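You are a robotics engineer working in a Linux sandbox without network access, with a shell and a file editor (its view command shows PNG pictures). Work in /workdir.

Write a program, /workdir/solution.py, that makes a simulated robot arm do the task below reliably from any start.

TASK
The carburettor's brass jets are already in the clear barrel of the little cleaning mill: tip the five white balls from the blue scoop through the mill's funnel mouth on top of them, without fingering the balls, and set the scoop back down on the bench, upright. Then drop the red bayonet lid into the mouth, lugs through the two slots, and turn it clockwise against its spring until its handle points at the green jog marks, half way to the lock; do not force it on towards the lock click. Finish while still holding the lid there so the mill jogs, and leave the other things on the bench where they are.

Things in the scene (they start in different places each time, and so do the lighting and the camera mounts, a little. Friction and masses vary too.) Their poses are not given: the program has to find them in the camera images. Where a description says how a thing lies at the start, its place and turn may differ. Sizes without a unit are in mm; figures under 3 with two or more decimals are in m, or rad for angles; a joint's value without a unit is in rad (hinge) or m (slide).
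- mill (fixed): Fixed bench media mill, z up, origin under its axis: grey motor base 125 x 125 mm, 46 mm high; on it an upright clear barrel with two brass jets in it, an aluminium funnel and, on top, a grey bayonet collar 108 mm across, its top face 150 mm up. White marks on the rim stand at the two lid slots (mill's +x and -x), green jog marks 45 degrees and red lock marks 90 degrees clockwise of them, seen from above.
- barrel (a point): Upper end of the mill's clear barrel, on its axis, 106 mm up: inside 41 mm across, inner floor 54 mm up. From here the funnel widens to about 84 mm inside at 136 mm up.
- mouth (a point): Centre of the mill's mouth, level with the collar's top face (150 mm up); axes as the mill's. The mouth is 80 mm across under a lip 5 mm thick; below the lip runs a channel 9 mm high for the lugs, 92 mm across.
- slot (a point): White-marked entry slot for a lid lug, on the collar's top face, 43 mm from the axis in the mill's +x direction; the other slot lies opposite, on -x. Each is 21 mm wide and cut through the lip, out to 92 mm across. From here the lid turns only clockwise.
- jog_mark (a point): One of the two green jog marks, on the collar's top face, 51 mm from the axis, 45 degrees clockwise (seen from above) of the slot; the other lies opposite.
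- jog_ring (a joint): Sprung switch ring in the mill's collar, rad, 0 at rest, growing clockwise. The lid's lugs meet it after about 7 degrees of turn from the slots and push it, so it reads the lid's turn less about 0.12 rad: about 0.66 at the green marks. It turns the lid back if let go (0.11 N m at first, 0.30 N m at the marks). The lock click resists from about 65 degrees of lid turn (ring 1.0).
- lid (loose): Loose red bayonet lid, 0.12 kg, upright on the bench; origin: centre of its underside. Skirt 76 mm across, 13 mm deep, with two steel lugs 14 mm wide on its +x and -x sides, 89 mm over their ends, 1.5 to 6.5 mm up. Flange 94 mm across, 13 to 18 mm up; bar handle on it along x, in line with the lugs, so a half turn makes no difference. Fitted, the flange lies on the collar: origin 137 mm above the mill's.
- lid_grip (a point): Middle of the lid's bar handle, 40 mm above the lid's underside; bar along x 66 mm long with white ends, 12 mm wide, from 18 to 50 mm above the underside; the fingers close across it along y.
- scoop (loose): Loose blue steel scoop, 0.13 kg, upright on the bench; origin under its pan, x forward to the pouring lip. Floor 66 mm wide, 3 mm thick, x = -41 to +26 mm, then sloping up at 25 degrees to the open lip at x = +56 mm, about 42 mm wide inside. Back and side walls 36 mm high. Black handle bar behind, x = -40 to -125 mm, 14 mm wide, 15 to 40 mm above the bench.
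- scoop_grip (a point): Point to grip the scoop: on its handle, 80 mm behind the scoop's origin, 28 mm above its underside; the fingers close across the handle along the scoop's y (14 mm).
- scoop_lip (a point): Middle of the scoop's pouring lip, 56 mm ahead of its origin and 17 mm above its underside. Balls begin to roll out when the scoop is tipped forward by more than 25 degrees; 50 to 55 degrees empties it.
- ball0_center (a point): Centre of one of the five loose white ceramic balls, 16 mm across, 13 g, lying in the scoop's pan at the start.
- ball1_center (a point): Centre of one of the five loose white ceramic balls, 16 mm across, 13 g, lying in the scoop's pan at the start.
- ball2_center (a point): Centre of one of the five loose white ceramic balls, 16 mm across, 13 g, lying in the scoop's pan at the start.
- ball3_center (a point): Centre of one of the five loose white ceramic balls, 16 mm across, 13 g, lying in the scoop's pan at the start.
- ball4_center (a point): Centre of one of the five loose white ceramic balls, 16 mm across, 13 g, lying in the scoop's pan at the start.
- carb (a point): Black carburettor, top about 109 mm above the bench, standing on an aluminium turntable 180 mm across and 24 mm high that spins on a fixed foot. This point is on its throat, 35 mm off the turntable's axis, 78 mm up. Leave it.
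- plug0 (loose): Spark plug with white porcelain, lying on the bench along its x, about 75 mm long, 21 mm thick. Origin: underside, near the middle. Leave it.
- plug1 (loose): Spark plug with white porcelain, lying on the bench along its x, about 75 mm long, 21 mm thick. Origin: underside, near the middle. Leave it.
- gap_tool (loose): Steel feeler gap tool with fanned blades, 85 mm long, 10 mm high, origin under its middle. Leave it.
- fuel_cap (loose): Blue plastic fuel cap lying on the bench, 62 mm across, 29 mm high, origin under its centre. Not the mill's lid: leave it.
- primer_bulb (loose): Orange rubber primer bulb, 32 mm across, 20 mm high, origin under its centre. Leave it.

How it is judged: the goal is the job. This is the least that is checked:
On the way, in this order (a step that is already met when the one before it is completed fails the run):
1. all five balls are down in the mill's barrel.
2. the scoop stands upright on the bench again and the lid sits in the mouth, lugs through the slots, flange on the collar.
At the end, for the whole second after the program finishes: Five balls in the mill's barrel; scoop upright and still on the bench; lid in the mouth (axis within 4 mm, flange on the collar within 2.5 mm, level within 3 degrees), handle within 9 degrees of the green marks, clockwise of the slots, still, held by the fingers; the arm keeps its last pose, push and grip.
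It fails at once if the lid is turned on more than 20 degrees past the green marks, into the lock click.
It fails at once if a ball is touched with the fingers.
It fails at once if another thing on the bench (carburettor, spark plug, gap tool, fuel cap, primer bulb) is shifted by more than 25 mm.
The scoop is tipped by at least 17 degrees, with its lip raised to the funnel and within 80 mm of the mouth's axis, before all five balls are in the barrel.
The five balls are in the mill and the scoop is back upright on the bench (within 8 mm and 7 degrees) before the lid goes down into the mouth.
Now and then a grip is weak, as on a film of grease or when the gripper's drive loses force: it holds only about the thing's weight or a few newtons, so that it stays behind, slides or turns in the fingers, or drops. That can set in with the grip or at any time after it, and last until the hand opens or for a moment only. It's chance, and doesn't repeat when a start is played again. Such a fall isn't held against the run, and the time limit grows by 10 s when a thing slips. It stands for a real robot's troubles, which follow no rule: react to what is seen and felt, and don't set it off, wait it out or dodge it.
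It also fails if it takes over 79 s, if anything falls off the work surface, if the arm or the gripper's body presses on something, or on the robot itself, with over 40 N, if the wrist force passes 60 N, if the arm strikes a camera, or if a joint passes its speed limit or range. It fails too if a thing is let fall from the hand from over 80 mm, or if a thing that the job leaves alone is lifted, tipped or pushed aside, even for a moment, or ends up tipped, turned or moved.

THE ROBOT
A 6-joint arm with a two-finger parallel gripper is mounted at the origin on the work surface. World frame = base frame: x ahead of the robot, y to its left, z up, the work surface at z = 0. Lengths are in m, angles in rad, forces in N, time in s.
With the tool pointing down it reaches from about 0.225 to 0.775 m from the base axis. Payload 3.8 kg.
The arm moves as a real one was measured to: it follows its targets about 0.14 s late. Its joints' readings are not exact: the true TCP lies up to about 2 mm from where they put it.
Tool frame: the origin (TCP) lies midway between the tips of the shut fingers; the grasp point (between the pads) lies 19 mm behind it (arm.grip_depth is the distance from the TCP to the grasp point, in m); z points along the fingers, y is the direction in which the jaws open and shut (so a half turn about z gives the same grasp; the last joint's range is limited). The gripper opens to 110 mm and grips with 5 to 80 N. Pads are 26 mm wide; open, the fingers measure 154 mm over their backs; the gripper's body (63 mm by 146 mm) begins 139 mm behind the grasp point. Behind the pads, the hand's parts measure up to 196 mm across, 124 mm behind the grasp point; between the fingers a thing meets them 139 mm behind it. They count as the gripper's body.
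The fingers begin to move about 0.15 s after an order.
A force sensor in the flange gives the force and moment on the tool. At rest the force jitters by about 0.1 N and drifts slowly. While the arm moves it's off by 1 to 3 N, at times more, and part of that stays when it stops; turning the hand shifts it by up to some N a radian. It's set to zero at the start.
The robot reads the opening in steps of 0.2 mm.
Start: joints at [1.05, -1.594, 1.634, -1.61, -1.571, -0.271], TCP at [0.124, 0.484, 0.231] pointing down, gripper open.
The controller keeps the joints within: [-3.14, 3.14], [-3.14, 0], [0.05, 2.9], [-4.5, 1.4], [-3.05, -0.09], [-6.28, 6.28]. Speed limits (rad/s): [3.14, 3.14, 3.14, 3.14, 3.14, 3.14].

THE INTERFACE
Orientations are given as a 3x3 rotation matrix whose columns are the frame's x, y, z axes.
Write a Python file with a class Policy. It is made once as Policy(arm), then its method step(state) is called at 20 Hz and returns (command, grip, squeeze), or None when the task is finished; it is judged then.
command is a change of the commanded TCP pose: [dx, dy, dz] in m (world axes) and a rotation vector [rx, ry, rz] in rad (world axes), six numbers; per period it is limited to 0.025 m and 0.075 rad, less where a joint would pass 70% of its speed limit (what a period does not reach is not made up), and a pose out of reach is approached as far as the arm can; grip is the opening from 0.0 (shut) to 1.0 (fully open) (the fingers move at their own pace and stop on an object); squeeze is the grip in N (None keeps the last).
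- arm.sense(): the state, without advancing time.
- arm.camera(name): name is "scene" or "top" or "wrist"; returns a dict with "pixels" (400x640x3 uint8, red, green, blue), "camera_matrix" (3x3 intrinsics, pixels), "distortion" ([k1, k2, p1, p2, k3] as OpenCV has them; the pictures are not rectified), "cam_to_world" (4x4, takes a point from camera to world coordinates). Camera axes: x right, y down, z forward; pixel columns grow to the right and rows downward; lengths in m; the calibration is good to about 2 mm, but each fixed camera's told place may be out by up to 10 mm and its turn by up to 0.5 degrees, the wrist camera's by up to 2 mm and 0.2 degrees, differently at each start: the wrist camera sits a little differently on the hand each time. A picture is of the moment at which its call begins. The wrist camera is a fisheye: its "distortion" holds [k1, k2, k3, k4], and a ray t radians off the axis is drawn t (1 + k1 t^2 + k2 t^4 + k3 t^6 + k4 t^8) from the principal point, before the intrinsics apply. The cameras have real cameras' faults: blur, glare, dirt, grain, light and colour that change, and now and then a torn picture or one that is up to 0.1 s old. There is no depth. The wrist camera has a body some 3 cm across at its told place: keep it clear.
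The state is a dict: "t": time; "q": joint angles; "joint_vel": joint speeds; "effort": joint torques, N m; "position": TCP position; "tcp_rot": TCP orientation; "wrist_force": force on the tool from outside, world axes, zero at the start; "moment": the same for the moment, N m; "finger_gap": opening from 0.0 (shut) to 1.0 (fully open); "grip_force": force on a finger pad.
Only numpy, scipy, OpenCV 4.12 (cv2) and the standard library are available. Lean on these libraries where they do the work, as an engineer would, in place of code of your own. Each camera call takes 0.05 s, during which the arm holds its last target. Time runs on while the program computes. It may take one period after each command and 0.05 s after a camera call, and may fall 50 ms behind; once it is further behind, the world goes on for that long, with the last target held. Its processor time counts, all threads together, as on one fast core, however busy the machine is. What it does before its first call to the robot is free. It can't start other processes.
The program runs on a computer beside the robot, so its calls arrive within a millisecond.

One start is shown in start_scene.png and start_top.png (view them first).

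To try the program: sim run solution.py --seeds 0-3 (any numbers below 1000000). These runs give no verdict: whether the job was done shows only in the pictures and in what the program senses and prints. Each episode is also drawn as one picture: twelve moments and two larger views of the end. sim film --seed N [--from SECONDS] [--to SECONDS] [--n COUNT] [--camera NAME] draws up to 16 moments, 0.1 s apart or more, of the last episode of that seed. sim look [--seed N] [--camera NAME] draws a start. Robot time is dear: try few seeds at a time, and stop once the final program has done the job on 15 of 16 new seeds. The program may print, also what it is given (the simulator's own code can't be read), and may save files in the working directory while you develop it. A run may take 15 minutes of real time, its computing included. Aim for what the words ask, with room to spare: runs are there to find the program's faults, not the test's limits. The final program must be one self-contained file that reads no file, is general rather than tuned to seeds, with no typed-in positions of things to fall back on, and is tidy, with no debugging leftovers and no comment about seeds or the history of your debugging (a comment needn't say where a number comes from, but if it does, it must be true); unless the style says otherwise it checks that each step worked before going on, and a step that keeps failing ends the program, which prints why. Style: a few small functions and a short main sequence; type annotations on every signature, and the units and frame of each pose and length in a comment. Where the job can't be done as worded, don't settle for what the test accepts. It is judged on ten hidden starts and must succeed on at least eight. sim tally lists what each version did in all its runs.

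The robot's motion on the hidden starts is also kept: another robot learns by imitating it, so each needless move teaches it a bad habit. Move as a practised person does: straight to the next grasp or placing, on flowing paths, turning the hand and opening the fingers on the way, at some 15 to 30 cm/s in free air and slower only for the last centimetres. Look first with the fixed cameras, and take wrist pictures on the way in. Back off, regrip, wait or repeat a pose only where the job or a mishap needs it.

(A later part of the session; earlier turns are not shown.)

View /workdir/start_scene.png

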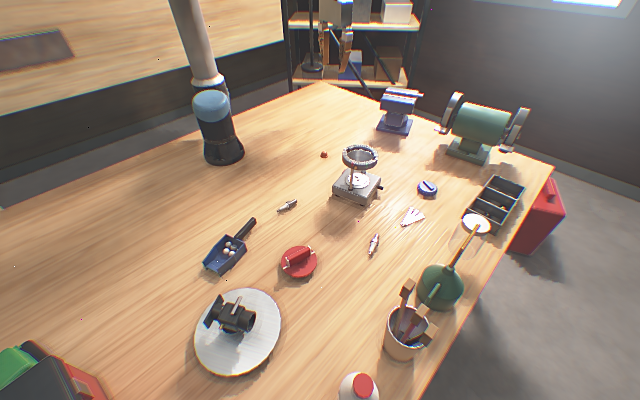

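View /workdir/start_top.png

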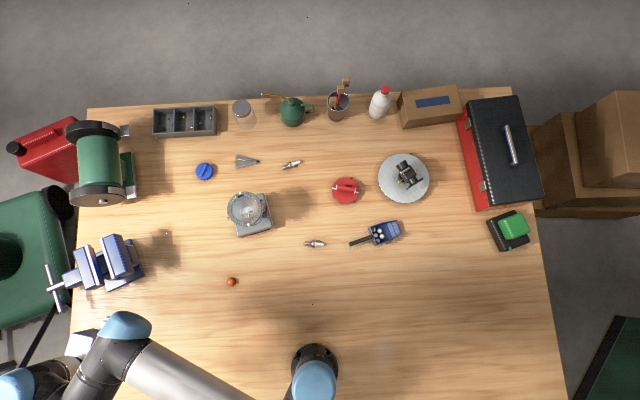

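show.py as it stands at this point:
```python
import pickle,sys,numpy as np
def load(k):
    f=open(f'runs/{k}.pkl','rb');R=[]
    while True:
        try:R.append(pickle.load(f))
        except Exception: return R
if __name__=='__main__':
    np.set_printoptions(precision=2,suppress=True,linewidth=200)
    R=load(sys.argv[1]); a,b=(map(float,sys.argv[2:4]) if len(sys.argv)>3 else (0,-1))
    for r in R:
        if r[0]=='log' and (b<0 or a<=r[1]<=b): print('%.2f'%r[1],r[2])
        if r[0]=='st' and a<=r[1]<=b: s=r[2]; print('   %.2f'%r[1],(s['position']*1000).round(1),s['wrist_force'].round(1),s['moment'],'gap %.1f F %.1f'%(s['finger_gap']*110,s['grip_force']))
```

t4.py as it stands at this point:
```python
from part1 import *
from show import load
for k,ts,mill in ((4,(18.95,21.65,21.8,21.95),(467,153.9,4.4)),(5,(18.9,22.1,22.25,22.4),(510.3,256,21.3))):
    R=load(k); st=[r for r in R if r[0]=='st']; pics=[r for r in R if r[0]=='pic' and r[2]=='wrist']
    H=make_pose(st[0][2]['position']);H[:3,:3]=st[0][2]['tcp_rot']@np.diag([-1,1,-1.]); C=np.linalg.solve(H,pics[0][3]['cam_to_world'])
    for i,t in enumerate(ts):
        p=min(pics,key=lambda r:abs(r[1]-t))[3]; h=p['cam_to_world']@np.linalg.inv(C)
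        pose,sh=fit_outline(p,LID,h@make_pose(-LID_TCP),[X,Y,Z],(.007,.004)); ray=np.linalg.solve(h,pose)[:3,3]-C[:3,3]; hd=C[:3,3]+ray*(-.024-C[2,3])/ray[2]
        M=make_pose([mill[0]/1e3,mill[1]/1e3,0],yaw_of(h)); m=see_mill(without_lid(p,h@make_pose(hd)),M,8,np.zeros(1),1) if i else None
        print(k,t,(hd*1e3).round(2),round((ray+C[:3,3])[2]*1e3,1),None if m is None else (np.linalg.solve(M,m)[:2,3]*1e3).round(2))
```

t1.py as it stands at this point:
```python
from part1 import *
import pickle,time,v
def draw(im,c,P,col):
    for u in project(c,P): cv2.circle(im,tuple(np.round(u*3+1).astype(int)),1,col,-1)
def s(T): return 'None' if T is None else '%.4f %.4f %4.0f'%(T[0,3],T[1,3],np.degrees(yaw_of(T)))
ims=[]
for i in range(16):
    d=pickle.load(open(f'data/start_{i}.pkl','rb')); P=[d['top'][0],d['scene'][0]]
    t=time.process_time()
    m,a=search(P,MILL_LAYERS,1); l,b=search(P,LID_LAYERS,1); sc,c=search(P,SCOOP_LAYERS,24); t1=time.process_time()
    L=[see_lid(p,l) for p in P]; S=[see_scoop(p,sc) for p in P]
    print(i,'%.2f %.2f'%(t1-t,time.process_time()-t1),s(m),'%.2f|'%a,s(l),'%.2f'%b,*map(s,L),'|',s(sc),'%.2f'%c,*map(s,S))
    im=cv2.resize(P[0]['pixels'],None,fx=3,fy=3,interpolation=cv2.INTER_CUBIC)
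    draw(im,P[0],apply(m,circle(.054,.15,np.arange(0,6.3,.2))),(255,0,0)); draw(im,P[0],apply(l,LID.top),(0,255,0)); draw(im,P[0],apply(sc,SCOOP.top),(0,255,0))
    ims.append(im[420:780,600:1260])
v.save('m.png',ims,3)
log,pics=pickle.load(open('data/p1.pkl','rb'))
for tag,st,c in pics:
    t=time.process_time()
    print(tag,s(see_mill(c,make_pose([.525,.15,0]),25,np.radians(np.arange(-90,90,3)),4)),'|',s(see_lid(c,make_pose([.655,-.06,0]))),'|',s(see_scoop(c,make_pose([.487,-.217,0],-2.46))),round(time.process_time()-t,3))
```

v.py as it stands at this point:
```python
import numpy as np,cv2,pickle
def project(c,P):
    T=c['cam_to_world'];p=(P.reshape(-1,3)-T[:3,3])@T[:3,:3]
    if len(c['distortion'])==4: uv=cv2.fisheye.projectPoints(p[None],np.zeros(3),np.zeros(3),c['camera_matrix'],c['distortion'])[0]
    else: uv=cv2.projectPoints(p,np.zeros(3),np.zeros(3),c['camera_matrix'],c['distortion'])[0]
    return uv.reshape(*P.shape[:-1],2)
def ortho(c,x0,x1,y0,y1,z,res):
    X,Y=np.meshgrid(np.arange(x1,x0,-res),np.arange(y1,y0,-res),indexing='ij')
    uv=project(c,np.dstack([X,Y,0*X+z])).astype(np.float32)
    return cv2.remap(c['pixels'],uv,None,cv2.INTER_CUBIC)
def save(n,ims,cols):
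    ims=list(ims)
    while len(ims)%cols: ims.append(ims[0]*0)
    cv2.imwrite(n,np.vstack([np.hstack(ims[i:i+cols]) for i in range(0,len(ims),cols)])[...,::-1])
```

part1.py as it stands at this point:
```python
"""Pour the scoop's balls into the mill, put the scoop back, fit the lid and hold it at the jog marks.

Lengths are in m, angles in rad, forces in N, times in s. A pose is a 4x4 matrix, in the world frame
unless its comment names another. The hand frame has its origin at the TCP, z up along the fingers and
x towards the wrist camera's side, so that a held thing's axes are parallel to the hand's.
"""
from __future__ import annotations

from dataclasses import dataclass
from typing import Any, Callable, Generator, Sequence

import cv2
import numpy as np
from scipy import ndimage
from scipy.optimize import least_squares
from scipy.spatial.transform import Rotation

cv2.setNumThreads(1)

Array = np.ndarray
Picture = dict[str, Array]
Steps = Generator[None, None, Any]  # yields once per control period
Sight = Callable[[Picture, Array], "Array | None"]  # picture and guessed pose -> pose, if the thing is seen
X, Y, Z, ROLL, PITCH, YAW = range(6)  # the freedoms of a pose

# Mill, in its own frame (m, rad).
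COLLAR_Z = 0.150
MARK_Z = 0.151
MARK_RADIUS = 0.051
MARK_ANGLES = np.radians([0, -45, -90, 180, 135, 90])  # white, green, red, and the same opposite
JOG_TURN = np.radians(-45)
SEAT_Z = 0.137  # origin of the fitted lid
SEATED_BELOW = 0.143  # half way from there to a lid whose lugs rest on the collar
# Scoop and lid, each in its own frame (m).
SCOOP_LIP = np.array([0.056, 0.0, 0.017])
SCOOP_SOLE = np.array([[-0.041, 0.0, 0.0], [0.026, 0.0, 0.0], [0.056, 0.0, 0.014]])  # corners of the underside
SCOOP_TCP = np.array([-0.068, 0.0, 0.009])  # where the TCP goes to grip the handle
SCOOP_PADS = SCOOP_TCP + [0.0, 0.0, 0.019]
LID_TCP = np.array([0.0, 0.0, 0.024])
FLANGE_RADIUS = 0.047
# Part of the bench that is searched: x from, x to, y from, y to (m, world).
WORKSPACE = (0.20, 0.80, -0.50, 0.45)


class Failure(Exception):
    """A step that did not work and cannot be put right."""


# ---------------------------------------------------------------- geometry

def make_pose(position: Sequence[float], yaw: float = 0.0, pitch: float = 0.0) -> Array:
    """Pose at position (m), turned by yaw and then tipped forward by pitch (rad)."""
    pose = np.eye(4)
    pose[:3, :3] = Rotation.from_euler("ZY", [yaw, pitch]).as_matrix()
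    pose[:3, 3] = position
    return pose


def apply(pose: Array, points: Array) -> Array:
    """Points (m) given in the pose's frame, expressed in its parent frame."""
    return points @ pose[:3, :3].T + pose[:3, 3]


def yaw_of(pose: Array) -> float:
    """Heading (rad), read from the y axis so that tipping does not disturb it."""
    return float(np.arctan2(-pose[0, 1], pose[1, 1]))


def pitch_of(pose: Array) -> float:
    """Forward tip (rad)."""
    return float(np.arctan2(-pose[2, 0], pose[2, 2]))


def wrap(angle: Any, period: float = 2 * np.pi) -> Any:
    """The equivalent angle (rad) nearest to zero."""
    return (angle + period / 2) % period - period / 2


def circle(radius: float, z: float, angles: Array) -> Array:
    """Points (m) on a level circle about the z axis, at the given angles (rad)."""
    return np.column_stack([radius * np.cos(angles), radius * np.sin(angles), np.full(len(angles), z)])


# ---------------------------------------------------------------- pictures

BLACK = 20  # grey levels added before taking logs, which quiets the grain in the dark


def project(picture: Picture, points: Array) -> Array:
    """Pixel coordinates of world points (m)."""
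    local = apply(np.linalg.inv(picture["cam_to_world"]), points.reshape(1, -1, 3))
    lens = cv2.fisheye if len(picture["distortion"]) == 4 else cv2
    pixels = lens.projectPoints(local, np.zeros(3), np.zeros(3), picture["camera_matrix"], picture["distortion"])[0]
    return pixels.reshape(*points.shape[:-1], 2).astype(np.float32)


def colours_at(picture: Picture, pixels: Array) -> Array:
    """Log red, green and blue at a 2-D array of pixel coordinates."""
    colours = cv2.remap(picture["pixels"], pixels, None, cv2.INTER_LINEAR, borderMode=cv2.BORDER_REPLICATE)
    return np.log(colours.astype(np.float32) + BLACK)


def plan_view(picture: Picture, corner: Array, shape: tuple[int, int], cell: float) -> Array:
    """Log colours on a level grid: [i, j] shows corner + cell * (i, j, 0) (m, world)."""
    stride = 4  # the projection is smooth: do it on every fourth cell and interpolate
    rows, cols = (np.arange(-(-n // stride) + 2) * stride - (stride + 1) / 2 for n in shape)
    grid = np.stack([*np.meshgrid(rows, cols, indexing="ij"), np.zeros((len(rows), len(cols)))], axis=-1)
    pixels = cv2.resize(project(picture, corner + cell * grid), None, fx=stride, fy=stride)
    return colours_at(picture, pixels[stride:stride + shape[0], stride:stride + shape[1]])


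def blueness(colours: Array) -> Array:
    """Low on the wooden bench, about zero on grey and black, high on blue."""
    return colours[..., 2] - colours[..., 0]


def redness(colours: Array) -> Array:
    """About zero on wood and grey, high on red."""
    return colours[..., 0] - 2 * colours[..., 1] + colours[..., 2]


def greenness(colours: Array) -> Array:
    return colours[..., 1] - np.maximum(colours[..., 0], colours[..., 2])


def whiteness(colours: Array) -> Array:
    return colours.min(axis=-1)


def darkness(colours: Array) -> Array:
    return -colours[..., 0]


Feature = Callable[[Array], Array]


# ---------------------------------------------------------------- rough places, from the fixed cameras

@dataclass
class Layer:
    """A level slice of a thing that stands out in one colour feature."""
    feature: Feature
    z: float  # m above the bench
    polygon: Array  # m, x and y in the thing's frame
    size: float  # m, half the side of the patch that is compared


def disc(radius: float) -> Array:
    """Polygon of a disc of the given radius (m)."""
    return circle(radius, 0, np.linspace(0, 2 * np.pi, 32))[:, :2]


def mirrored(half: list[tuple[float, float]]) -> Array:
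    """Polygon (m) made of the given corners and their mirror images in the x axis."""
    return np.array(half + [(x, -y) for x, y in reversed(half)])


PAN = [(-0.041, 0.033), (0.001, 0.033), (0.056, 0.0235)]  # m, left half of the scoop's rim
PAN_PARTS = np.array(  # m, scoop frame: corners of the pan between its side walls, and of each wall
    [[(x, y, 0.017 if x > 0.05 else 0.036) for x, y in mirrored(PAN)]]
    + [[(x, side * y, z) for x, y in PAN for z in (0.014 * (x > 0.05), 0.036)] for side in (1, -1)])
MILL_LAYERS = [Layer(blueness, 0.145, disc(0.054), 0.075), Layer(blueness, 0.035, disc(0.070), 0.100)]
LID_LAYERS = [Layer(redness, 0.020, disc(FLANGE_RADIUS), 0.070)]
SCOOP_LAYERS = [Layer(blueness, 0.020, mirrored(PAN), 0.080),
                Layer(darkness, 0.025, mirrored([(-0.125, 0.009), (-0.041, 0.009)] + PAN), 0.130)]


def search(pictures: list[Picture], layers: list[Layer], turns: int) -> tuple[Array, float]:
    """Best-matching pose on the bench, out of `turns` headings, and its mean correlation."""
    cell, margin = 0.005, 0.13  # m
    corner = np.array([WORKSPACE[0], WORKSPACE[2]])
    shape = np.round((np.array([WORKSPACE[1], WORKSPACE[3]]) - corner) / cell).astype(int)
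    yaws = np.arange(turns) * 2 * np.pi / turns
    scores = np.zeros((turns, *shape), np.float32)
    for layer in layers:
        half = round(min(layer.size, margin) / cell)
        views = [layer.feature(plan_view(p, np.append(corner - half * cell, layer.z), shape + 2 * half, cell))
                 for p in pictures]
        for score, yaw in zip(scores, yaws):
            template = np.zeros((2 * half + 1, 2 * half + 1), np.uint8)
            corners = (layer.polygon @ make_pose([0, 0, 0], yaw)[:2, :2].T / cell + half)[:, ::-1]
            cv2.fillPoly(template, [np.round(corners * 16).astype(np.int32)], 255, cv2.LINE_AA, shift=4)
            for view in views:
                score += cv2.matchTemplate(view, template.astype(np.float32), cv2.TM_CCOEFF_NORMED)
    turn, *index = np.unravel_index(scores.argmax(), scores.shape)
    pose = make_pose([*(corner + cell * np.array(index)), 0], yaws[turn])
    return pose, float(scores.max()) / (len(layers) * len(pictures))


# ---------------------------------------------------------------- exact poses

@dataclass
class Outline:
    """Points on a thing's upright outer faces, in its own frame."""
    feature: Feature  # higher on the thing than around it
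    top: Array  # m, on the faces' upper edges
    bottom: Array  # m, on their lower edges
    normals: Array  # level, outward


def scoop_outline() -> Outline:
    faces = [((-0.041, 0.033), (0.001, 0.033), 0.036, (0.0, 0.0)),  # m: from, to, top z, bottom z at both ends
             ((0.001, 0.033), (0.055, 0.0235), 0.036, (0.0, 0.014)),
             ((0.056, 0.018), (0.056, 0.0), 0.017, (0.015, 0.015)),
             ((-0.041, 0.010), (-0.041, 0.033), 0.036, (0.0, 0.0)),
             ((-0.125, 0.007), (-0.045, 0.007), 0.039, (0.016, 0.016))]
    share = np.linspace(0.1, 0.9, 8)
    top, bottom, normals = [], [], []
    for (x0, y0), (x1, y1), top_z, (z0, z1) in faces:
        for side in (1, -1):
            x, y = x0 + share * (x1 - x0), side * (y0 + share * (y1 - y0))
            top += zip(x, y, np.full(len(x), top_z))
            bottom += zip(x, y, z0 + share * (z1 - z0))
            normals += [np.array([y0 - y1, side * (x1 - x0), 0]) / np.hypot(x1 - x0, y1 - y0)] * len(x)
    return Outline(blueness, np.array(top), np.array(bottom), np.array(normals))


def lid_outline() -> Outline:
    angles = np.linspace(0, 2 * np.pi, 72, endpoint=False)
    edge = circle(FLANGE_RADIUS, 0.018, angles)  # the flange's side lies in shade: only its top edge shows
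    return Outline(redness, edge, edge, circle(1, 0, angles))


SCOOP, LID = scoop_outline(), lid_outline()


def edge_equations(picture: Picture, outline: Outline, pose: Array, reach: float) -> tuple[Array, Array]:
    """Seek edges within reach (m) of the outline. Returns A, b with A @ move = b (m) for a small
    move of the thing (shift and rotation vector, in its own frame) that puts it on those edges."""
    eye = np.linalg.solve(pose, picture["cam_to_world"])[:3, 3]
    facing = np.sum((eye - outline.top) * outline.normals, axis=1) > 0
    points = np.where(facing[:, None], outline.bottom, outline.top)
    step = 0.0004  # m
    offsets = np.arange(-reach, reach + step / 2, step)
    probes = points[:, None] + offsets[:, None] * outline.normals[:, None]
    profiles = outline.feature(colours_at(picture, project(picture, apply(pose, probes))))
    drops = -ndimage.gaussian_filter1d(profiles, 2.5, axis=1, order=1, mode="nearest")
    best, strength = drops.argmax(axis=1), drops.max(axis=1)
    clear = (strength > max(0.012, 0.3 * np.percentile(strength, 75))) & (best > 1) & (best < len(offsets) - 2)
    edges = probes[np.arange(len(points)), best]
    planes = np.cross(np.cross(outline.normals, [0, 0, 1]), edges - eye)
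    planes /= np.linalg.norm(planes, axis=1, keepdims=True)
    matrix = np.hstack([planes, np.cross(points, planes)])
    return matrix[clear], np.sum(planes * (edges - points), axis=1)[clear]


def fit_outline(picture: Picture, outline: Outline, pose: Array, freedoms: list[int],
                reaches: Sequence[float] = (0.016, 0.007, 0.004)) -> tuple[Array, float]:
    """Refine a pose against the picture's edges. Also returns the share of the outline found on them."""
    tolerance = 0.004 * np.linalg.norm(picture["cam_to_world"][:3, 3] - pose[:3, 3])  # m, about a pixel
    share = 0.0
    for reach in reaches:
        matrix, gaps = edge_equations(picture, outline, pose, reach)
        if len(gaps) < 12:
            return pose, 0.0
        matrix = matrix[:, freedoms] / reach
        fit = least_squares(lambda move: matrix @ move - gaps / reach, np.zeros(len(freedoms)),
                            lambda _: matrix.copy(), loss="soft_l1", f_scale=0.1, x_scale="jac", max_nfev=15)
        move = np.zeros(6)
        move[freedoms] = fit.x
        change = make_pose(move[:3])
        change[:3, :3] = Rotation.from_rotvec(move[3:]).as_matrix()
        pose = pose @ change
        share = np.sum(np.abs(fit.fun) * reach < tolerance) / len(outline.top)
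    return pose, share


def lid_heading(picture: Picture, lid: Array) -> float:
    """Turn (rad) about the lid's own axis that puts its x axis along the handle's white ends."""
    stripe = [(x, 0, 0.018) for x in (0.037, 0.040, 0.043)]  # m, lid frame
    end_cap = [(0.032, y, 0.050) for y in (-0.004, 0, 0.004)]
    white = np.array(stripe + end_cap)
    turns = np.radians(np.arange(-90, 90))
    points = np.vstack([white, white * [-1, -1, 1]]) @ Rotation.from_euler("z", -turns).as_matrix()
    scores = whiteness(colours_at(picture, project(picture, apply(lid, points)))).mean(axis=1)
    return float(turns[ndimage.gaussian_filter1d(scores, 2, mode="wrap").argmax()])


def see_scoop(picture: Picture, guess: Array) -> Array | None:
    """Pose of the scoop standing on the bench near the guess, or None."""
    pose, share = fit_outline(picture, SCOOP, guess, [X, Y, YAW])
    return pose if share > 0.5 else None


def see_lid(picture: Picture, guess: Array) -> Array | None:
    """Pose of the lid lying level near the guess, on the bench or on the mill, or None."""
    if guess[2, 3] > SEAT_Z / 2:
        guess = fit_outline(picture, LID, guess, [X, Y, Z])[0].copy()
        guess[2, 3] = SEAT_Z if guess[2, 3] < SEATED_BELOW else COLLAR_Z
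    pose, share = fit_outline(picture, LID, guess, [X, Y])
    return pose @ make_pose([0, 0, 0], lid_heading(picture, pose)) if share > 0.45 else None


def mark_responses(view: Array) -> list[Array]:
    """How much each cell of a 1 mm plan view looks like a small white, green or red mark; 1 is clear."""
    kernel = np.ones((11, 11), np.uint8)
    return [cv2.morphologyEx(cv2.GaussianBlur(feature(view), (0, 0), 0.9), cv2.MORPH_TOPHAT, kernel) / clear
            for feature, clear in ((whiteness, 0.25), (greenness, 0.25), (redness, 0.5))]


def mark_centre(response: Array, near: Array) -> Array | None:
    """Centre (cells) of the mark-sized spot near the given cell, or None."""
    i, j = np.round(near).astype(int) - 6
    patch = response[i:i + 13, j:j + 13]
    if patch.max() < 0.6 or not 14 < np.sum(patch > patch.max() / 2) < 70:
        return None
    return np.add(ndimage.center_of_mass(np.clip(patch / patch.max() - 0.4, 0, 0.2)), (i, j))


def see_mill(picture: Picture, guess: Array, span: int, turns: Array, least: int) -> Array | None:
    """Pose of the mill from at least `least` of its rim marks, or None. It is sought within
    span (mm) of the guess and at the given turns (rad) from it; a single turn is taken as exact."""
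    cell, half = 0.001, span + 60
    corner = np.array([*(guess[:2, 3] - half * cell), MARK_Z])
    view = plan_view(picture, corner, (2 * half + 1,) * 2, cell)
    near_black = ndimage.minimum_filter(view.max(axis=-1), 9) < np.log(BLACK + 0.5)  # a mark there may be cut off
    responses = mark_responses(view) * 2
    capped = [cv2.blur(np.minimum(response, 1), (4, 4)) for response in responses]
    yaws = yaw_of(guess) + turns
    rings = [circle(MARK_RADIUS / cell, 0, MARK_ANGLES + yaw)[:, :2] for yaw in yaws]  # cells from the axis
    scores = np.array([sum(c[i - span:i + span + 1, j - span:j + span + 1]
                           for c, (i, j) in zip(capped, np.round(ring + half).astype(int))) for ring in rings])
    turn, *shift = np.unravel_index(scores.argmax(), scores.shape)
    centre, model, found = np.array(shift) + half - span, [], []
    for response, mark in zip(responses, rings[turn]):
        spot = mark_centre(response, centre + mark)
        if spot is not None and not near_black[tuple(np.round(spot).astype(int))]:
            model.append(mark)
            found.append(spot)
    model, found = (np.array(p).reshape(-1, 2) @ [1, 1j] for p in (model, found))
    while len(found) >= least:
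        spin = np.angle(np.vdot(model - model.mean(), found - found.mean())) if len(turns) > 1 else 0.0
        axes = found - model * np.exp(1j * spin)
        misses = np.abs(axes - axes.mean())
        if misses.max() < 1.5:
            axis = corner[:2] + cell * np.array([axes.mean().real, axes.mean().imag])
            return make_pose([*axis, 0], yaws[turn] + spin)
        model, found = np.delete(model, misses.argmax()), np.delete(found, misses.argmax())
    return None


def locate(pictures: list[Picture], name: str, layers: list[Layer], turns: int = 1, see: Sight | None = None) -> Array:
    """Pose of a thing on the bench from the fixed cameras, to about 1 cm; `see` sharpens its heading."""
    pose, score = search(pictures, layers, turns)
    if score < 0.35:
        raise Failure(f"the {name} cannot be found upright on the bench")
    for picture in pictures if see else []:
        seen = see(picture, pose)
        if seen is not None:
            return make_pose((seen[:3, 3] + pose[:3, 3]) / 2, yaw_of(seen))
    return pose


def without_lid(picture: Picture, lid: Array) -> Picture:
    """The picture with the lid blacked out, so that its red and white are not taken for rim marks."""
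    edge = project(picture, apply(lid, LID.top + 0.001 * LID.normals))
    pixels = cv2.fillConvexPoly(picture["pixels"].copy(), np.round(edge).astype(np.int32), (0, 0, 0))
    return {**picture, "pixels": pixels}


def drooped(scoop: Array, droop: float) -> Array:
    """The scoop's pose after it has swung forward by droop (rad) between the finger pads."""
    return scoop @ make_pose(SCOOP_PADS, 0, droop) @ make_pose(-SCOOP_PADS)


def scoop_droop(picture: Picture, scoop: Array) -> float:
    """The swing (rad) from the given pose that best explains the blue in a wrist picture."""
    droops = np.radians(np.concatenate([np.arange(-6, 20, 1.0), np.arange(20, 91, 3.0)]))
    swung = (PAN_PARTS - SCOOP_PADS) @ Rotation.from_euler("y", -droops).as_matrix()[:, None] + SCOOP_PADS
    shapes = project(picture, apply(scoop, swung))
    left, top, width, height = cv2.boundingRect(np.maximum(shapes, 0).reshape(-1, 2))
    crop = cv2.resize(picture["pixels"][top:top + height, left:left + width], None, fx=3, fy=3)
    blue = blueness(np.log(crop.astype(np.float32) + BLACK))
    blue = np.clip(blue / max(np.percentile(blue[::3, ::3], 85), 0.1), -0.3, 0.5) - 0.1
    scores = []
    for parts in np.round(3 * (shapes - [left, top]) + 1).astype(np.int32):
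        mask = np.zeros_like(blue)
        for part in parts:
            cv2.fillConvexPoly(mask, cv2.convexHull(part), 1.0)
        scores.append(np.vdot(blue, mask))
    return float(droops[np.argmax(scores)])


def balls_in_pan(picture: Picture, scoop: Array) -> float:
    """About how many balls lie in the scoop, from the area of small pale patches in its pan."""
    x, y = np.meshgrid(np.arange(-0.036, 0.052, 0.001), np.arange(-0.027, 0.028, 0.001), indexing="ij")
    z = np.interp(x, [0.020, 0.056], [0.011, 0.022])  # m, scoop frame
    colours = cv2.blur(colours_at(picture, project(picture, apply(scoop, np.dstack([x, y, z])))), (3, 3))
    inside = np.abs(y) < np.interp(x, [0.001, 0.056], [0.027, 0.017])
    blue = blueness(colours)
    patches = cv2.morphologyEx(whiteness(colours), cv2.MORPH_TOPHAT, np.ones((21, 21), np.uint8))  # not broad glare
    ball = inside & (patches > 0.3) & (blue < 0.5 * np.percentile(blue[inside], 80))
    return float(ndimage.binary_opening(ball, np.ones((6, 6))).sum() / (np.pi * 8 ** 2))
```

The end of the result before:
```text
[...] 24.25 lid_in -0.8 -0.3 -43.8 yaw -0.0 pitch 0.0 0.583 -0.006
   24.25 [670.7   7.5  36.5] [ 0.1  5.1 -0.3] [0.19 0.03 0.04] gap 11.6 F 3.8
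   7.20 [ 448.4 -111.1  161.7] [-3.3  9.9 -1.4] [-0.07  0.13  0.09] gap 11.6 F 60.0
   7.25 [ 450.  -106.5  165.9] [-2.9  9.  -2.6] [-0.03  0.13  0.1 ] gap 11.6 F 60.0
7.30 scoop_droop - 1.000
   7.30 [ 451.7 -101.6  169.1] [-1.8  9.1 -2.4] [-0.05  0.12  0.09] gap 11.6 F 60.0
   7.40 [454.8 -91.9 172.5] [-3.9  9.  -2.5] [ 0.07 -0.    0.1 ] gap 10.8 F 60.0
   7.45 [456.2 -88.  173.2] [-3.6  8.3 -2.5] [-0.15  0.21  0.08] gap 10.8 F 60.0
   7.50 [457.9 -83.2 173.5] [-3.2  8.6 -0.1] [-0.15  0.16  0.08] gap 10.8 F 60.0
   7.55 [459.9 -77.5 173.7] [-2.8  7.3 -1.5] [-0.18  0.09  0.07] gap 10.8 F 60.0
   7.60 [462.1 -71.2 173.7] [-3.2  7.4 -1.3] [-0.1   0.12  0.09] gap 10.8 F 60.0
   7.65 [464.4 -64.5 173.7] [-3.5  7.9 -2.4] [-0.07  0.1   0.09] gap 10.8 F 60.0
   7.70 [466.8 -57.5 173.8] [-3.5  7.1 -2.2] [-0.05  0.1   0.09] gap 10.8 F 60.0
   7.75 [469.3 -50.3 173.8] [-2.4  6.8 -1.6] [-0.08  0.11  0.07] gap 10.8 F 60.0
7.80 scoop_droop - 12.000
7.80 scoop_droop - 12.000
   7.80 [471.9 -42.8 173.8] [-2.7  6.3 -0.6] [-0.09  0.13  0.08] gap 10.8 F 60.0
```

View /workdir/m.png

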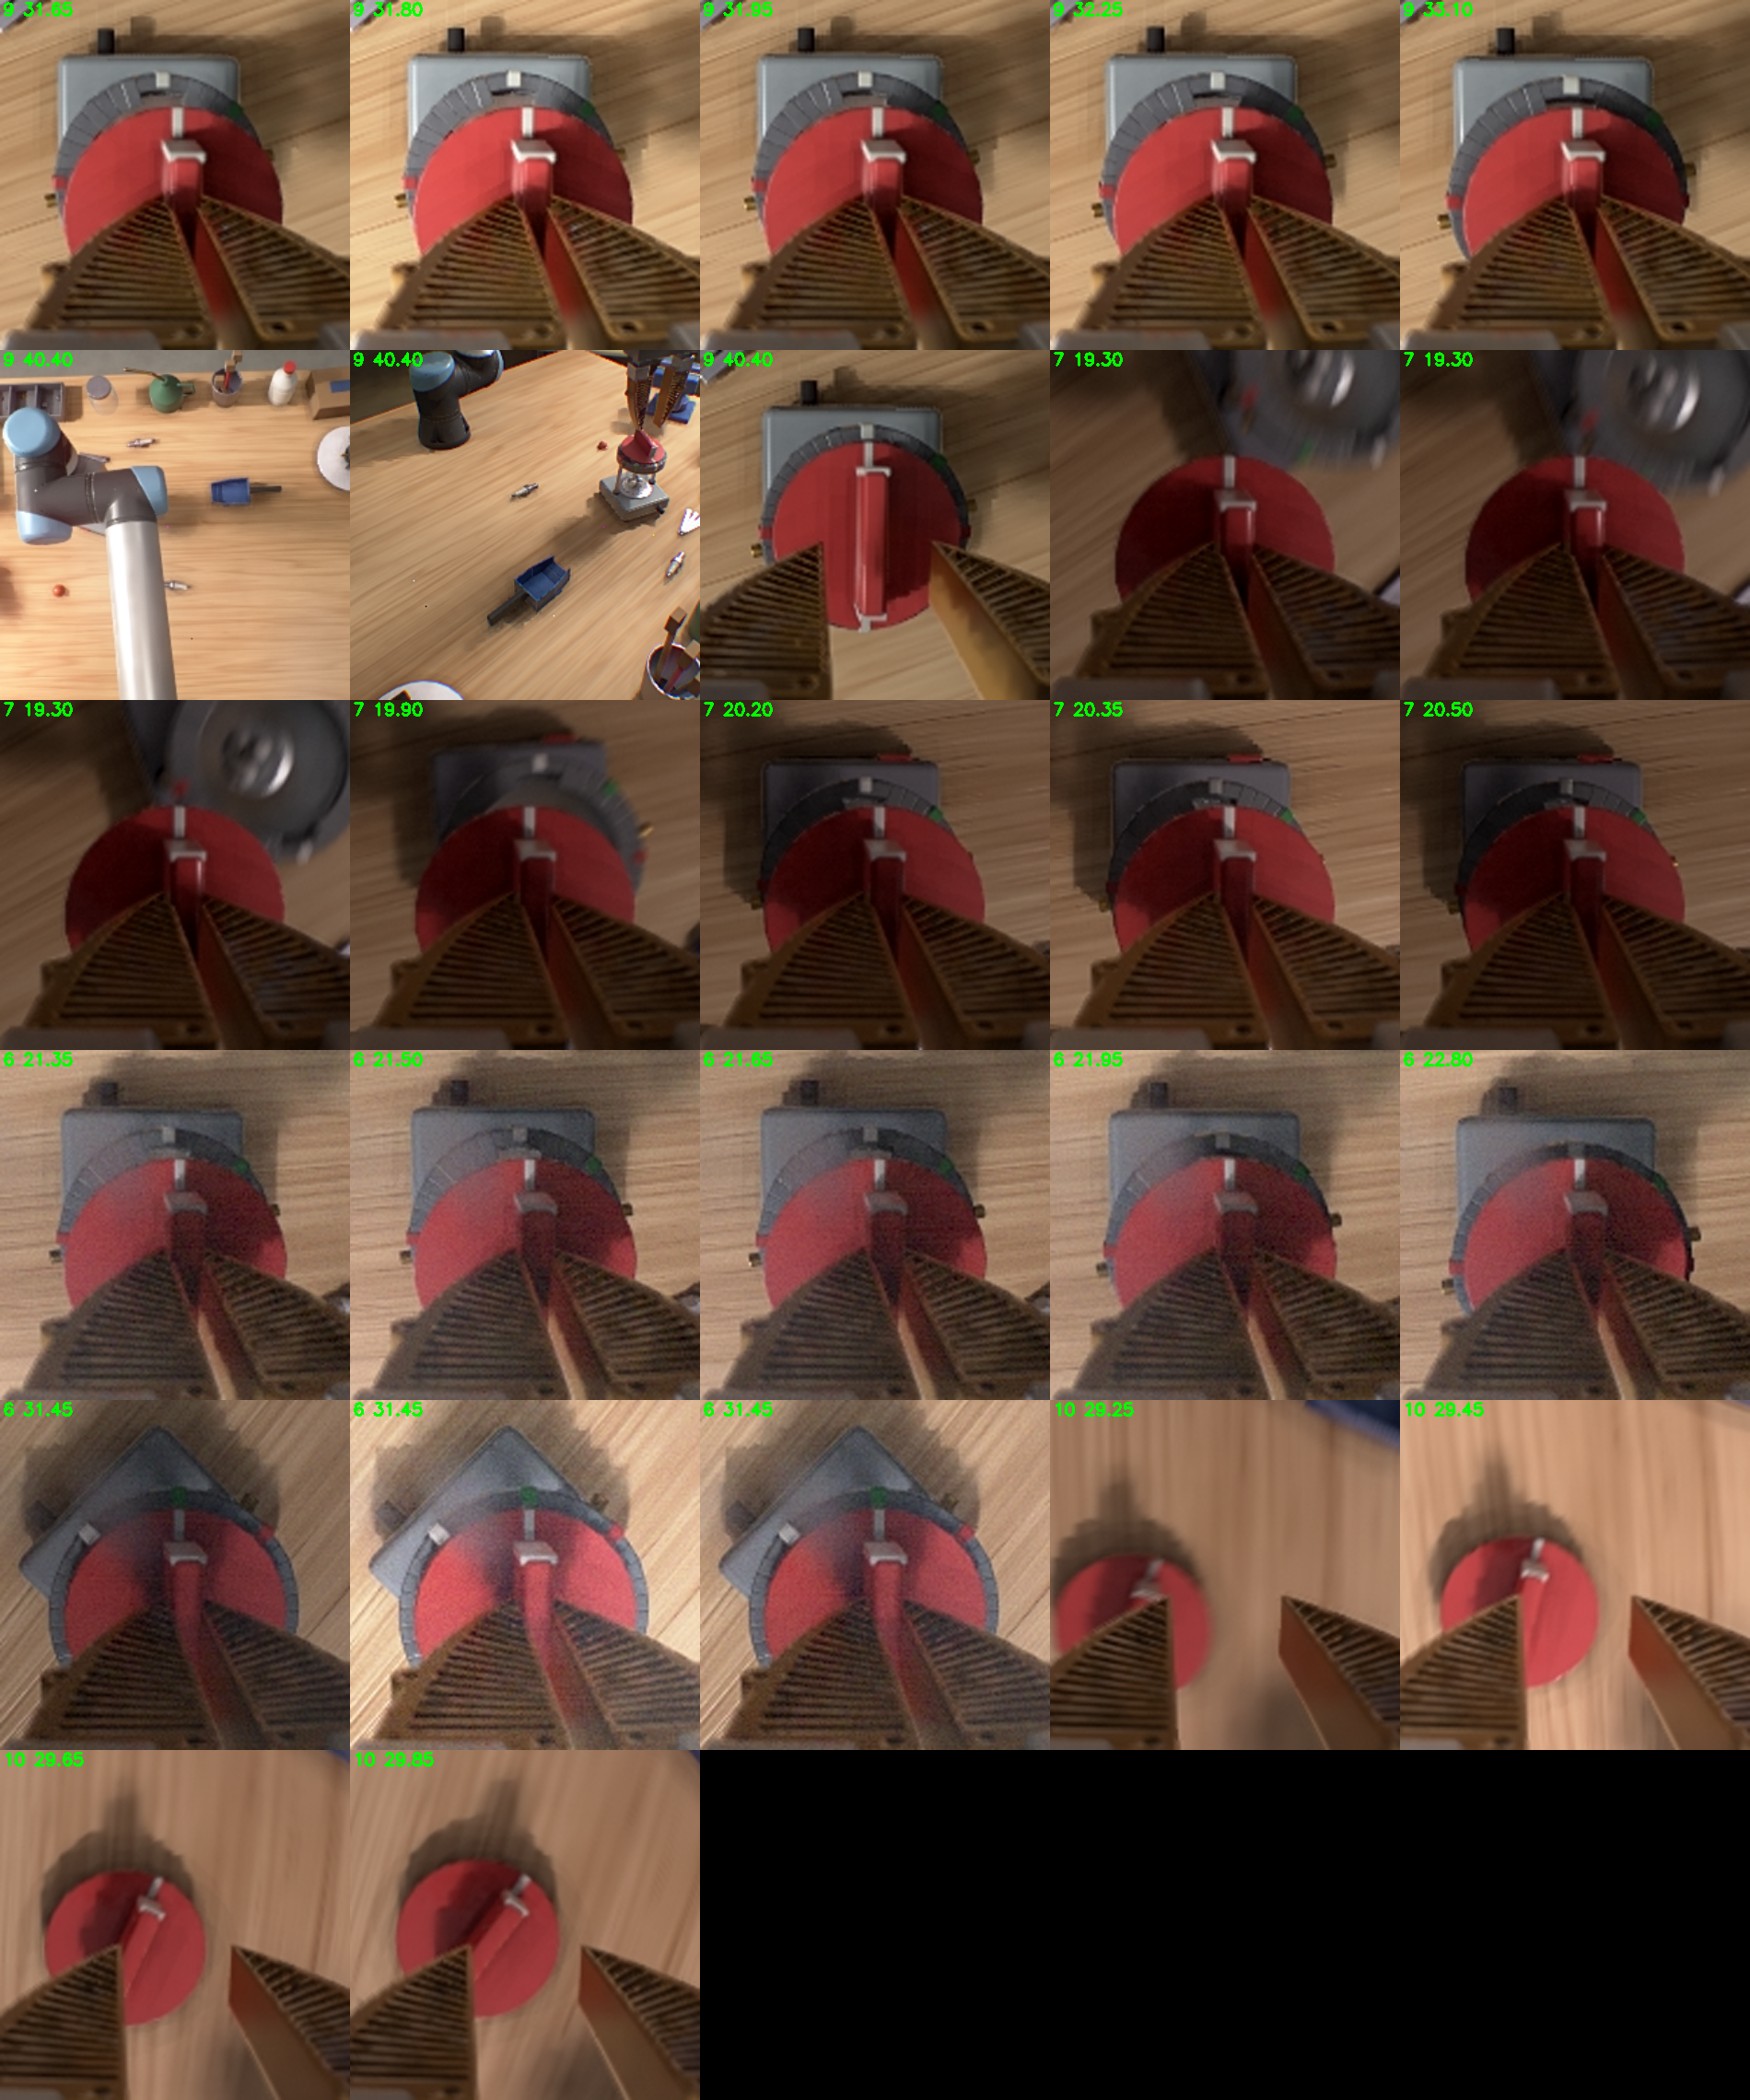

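```bash
cd /workdir; python3 - <<'E'
s=open('part1.py').read()
a=s.index("def lid_outline"); b=s.index("SCOOP, LID =")
s=s[:a]+'''def lid_outline() -> Outline:
    def linear_redness(colours: Array) -> Array:
        """Without logs, so that blur does not move the edge towards its darker side."""
        return redness(np.exp(colours - colours.mean()))

    angles = np.linspace(0, 2 * np.pi, 72, endpoint=False)
    return Outline(linear_redness, circle(FLANGE_RADIUS, 0.018, angles), circle(FLANGE_RADIUS, 0.013, angles),
                   circle(1, 0, angles))


'''+s[b:]
a=s.index("def lid_heading"); b=s.index("def see_scoop")
s=s[:a]+'''def lid_heading(picture: Picture, lid: Array) -> float:
    """Turn (rad) about the lid's axis that puts its x axis along the white stripes at the handle's ends."""
    turns = np.radians(np.arange(0, 360))
    rings = np.array([circle(radius, 0.018, turns) for radius in (0.038, 0.040, 0.042, 0.044)])  # m, lid frame
    red = redness(colours_at(picture, project(picture, apply(lid, rings)))).mean(axis=0)
    red = ndimage.uniform_filter1d(red, 5, mode="wrap")
    stripe = np.maximum(np.minimum(np.roll(red, 10), np.roll(red, -10)) - red, 0)  # red on both sides, not between
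    both_ends = ndimage.gaussian_filter1d(stripe[:180] + stripe[180:], 2, mode="wrap")
    return float(wrap(turns[both_ends.argmax()], np.pi))


'''+s[b:]
a=s.index("def see_mill"); b=s.index("def locate")
s=s[:a]+'''def see_mill(picture: Picture, guess: Array) -> Array | None:
    """Pose of the mill, up to a half turn, from four or more of its six rim marks; or None."""
    cell, span, half = 0.001, 22, 82  # m; then in cells: how far from the guess it is sought, half the view
    corner = np.array([*(guess[:2, 3] - half * cell), MARK_Z])
    responses = mark_responses(plan_view(picture, corner, (2 * half + 1,) * 2, cell)) * 2
    capped = [cv2.blur(np.minimum(response, 1), (4, 4)) for response in responses]
    yaws = np.radians(np.arange(-90, 90, 3))
    rings = [circle(MARK_RADIUS / cell, 0, MARK_ANGLES + yaw)[:, :2] for yaw in yaws]  # cells from the axis
    scores = np.array([sum(c[i - span:i + span + 1, j - span:j + span + 1]
                           for c, (i, j) in zip(capped, np.round(ring + half).astype(int))) for ring in rings])
    turn, *shift = np.unravel_index(scores.argmax(), scores.shape)
    spots = [mark_centre(response, mark + shift + half - span) for response, mark in zip(responses, rings[turn])]
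    pairs = [(complex(*mark), complex(*spot)) for mark, spot in zip(rings[turn], spots) if spot is not None]
    while len(pairs) >= 4:
        model, found = np.transpose(pairs)
        spin = np.angle(np.vdot(model - model.mean(), found - found.mean()))
        axes = found - model * np.exp(1j * spin)
        misses = np.abs(axes - axes.mean())
        if misses.max() < 1.5:
            axis = corner[:2] + cell * np.array([axes.mean().real, axes.mean().imag])
            return make_pose([*axis, 0], yaws[turn] + spin)
        del pairs[misses.argmax()]
    return None


def see_slot(picture: Picture, mill: Array, lid: Array) -> Array | None:
    """The mill's pose shifted to agree with the white mark on its +x side, seen past the held lid; or None."""
    edge = np.round(project(picture, apply(lid, LID.top + 0.001 * LID.normals))).astype(np.int32)
    picture = {**picture, "pixels": cv2.fillConvexPoly(picture["pixels"].copy(), edge, (0, 0, 0))}  # hides its stripe
    cell = 0.0004  # m
    x, y = np.meshgrid(np.arange(-30, 31) * cell, np.arange(-45, 46) * cell, indexing="ij")  # m from the mark
    white = whiteness(colours_at(picture, project(picture, apply(mill, np.dstack([x + MARK_RADIUS, y, 0 * x + MARK_Z])))))
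    white = cv2.blur(white, (11, 1))
    paler = white[:, 18:-18] - np.maximum(white[:, :-36], white[:, 36:])  # than the collar on either side
    score = cv2.GaussianBlur(cv2.blur(np.maximum(paler, 0), (1, 15)), (0, 0), 2)[8:-8]
    if score.max() < 0.1:
        return None
    i, j = np.unravel_index(score.argmax(), score.shape)
    return mill @ make_pose([x[i + 8, 0], y[0, j + 18], 0])


'''+s[b:]
a=s.index("def without_lid"); b=s.index("def drooped"); s=s[:a]+s[b:]
open('part1.py','w').write(s)
E
cat > t4.py <<'E'
from part1 import *
from show import load
import sys,re
room={4:[0.34, 2.97, 2.04, 1.56],5:[0.61, 2.7, 1.81, 2.13],6:[1.16, 2.17, 1.88, 2.08],7:[0.21, 3.2, 1.81, 1.68],8:[1.23, 2.43, 2.4, 1.67],11:[1.09, 2.18, 1.29, 2.64],9:[0,0,0,0]}
for k in room:
    R=load(k); st=[r for r in R if r[0]=='st']; pics=[r for r in R if r[0]=='pic' and r[2]=='wrist']; logs=[r for r in R if r[0]=='log']
    H=make_pose(st[0][2]['position']);H[:3,:3]=st[0][2]['tcp_rot']@np.diag([-1,1,-1.]); C=np.linalg.solve(H,pics[0][3]['cam_to_world'])
    th=[r[1] for r in logs if r[2].startswith('hold')][-1]
    seat=[r for r in logs if r[2].startswith('seated') and (k==9 or 'True' in r[2])][0]; w=seat[2].split()
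    aim=make_pose([float(w[1])/1e3,float(w[2])/1e3,0],np.radians(float(w[5]))); r=room[k]; true=aim@make_pose([(r[0]-r[1])/2e3,(r[2]-r[3])/2e3,0])
    ts=[r[1] for r in logs if r[2].startswith('see_mill') and r[1]>th]; held=None; zs=[]; o=[]; hs=[]
    for _,t,_,p in pics:
        if t<th: continue
        if t>seat[1]+9: break
        h=p['cam_to_world']@np.linalg.inv(C)
        pose,sh=fit_outline(p,LID,h@make_pose(-LID_TCP),[X,Y,Z],(.007,.004)); ray=np.linalg.solve(h,pose)[:3,3]-C[:3,3]; hd=C[:3,3]+ray*(-.024-C[2,3])/ray[2]
        zs.append('%.0f'%((ray+C[:3,3])[2]*1e3)); hs.append('%.0f'%np.degrees(lid_heading(p,pose)))
        if held is None: held=hd
        if t in ts:
            m=see_slot(p,aim,h@make_pose(held))
            o.append(None if m is None else ((np.linalg.solve(true,m@make_pose(-held))[:2,3]*1e3).round(1),(np.linalg.solve(true,m@make_pose(-hd))[:2,3]*1e3).round(1)))
    print(k,*[None if a is None else '%s%s'%a for a in o],'\n   z',*zs,'\n   head',*hs)
for k,t0,t1,g in ((10,29,30,[.647,-.002,0]),(9,40.3,40.5,[.551,.193,.143]),(9,22,23,[.662,.006,0])):
    for r in load(k):
        if r[0]=='pic' and t0<r[1]<t1:
            T=see_lid(r[3],make_pose(g)); print(k,r[1],r[2],None if T is None else (T[:3,3].round(4),np.degrees(yaw_of(T)).round()))
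E
python3 t4.py; sed -i '/^log,pics/,$d' t1.py; python3 t1.py | cut -d'|' -f2
```

```bash
cd /workdir; cat > t5.py <<'E'
from part1 import *
from show import load
import v,sys
ims=[]
for k in sys.argv[1:]:
    R=load(k); logs=[r for r in R if r[0]=='log' and r[2].startswith('see_mill') and r[2].split()[1]!='-']
    if not logs: continue
    m=np.median([[float(a) for a in r[2].split()[1:3]] for r in logs[:8]],0)/1e3
    tl=[r[1] for r in R if r[0]=='st' and r[2]['tcp_rot'][2,2]>-.64]
    if not tl: continue
    P=[r[3] for r in R if r[0]=='pic' and r[2]=='wrist' and tl[-1]<r[1]<tl[-1]+1.5]
    if not P: continue
    p=min(P,key=lambda p:np.linalg.norm(p['cam_to_world'][:2,3]-m))
    im=v.ortho(p,m[0]-.04,m[0]+.03999,m[1]-.04,m[1]+.03999,.066,.08/300); im=np.clip(im*(200/np.percentile(im,98)),0,255).astype(np.uint8)
    cv2.putText(im,f"{k} {np.linalg.norm(p['cam_to_world'][:2,3]-m)*1e3:.0f}",(3,16),0,.6,(0,255,0),2); ims.append(im)
v.save('m2.png',ims,6)
E
python3 t5.py 0 1 4 5 6 7 8 9 10 11
```

View /workdir/m2.png

```text
4 [0.9 0.1][ 0.6 -0. ] [ 0.5 -0.3][ 0.2 -0.4] [ 0.9 -0.3][ 0.5 -0.4] 
   z -27 -27 -27 -26 -28 -27 -27 -27 -26 -26 -27 
   head 0 0 0 1 1 0 0 0 0 0 1
5 [0.1 0.3][-0.3  0.2] [0.1 0.3][-0.2  0.2] [0.1 0.7][-0.3  0.6] 
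   z -27 -27 -28 -28 -28 -28 -27 -27 -27 -27 -27 -27 
   head 0 0 0 0 0 0 0 0 0 0 0 0
6 [1.7 0.9][1.7 1. ] [0.5 0.9][0.5 1.1] [0.5 0.5][0.6 0.6] 
   z -26 -26 -25 -25 -26 -26 -26 -26 -25 -25 -25 -25 -25 -25 
   head 0 0 -1 -1 -1 -1 0 0 0 0 0 0 0 1
7 [ 0.6 -0.5][ 0.4 -0.6] [ 0.2 -0.9][ 0.  -0.9] [ 0.2 -0.9][ 0. -1.] 
   z -28 -28 -28 -29 -28 -29 -30 -29 -29 -28 -28 -28 -28 -28 -28 -27 -27 
   head 0 0 0 0 0 0 0 0 0 0 0 0 0 0 0 0 0
8 [ 0.1 -0.2][-0.9 -0.5] [0.1 0.2][-0.9 -0. ] [ 0.1 -0.2][-0.8 -0.4] 
   z -27 -27 -27 -28 -27 -27 -30 -30 -30 -30 -29 -29 -29 
   head 0 0 0 0 0 0 0 0 0 0 0 0 2
11 [0.5 0.3][0.3 0.1] [0.5 0.7][0.2 0.5] [0.1 0.3][-0.1  0.2] 
   z -27 -26 -27 -27 -26 -26 -26 -26 -26 -26 -26 
   head 0 0 0 0 0 0 0 0 0 0 0
9 [3.3 1.7][3.2 1.5] [3.3 1.7][3.1 1.6] [3.3 1.7][3.2 1.6] 
   z -28 -29 -29 -29 -28 -29 -29 -29 -28 -27 -27 -28 -27 -27 -27 -27 -28 -27 -79 -24 -24 
   head 0 0 0 0 0 0 0 0 0 0 0 0 0 0 0 0 0 0 -1 56 56
10 29.25 wrist (array([ 6.466e-01, -5.000e-04,  0.000e+00]), np.float64(73.0))
10 29.45 wrist (array([ 0.647 , -0.0009,  0.    ]), np.float64(72.0))
10 29.65 wrist (array([ 0.6469, -0.0009,  0.    ]), np.float64(72.0))
10 29.85 wrist (array([ 0.6467, -0.0009,  0.    ]), np.float64(72.0))
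9 40.4 top None
9 40.4 scene (array([0.5702, 0.1563, 0.15  ]), np.float64(-66.0))
9 40.4 wrist (array([0.5536, 0.193 , 0.137 ]), np.float64(-19.0))
9 22.2 wrist (array([0.6733, 0.0125, 0.    ]), np.float64(14.0))
9 22.4 wrist (array([0.6724, 0.0113, 0.    ]), np.float64(14.0))
9 22.6 wrist (array([0.6703, 0.0077, 0.    ]), np.float64(16.0))
9 22.8 wrist (array([0.6703, 0.0075, 0.    ]), np.float64(16.0))
 0.6600 -0.0600   -0 0.90 0.6622 -0.0592   59 0.6555 -0.0546   60 
 0.5100 -0.0550   -0 0.78 0.5033 -0.0467   74 0.5170 -0.0609   75 
 0.5700 -0.0350   -0 0.89 0.5765 -0.0336    7 0.5637 -0.0300    6 
 0.5450 -0.0150   -0 0.90 0.5455 -0.0150   41 0.5459 -0.0097   42 
 0.6600 -0.0700   -0 0.89 0.6577 -0.0672  -78 0.6599 -0.0680  -77 
 0.6600 0.0050   -0 0.90 0.6621 0.0068   16 0.6618 0.0100   15 
 0.6600 0.0000   -0 0.91 0.6611 -0.0026   84 0.6577 0.0027   83 
 0.6800 0.0200   -0 0.89 0.6786 0.0167   42 0.6782 0.0212   42 
 0.6500 -0.0100   -0 0.83 0.6468 -0.0100   71 0.6578 -0.0096   70 
 0.6750 -0.0200   -0 0.88 0.6862 -0.0174  -39 0.6718 -0.0173  -37 
 0.6450 -0.1300   -0 0.89 0.6415 -0.1304   29 0.6482 -0.1263   30 
 0.6000 -0.1300   -0 0.85 0.5996 -0.1259   48 0.6059 -0.1347   48 
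 0.7000 -0.0900   -0 0.84 0.6976 -0.0815  -44 0.7026 -0.0928  -42 
 0.5950 0.0750   -0 0.85 0.6016 0.0839   -9 0.5881 0.0748  -10 
 0.5750 -0.1800   -0 0.92 0.5733 -0.1802  -62 0.5720 -0.1835  -63 
 0.6650 0.0450   -0 0.89 0.6682 0.0502   -9 0.6625 0.0492  -10
```

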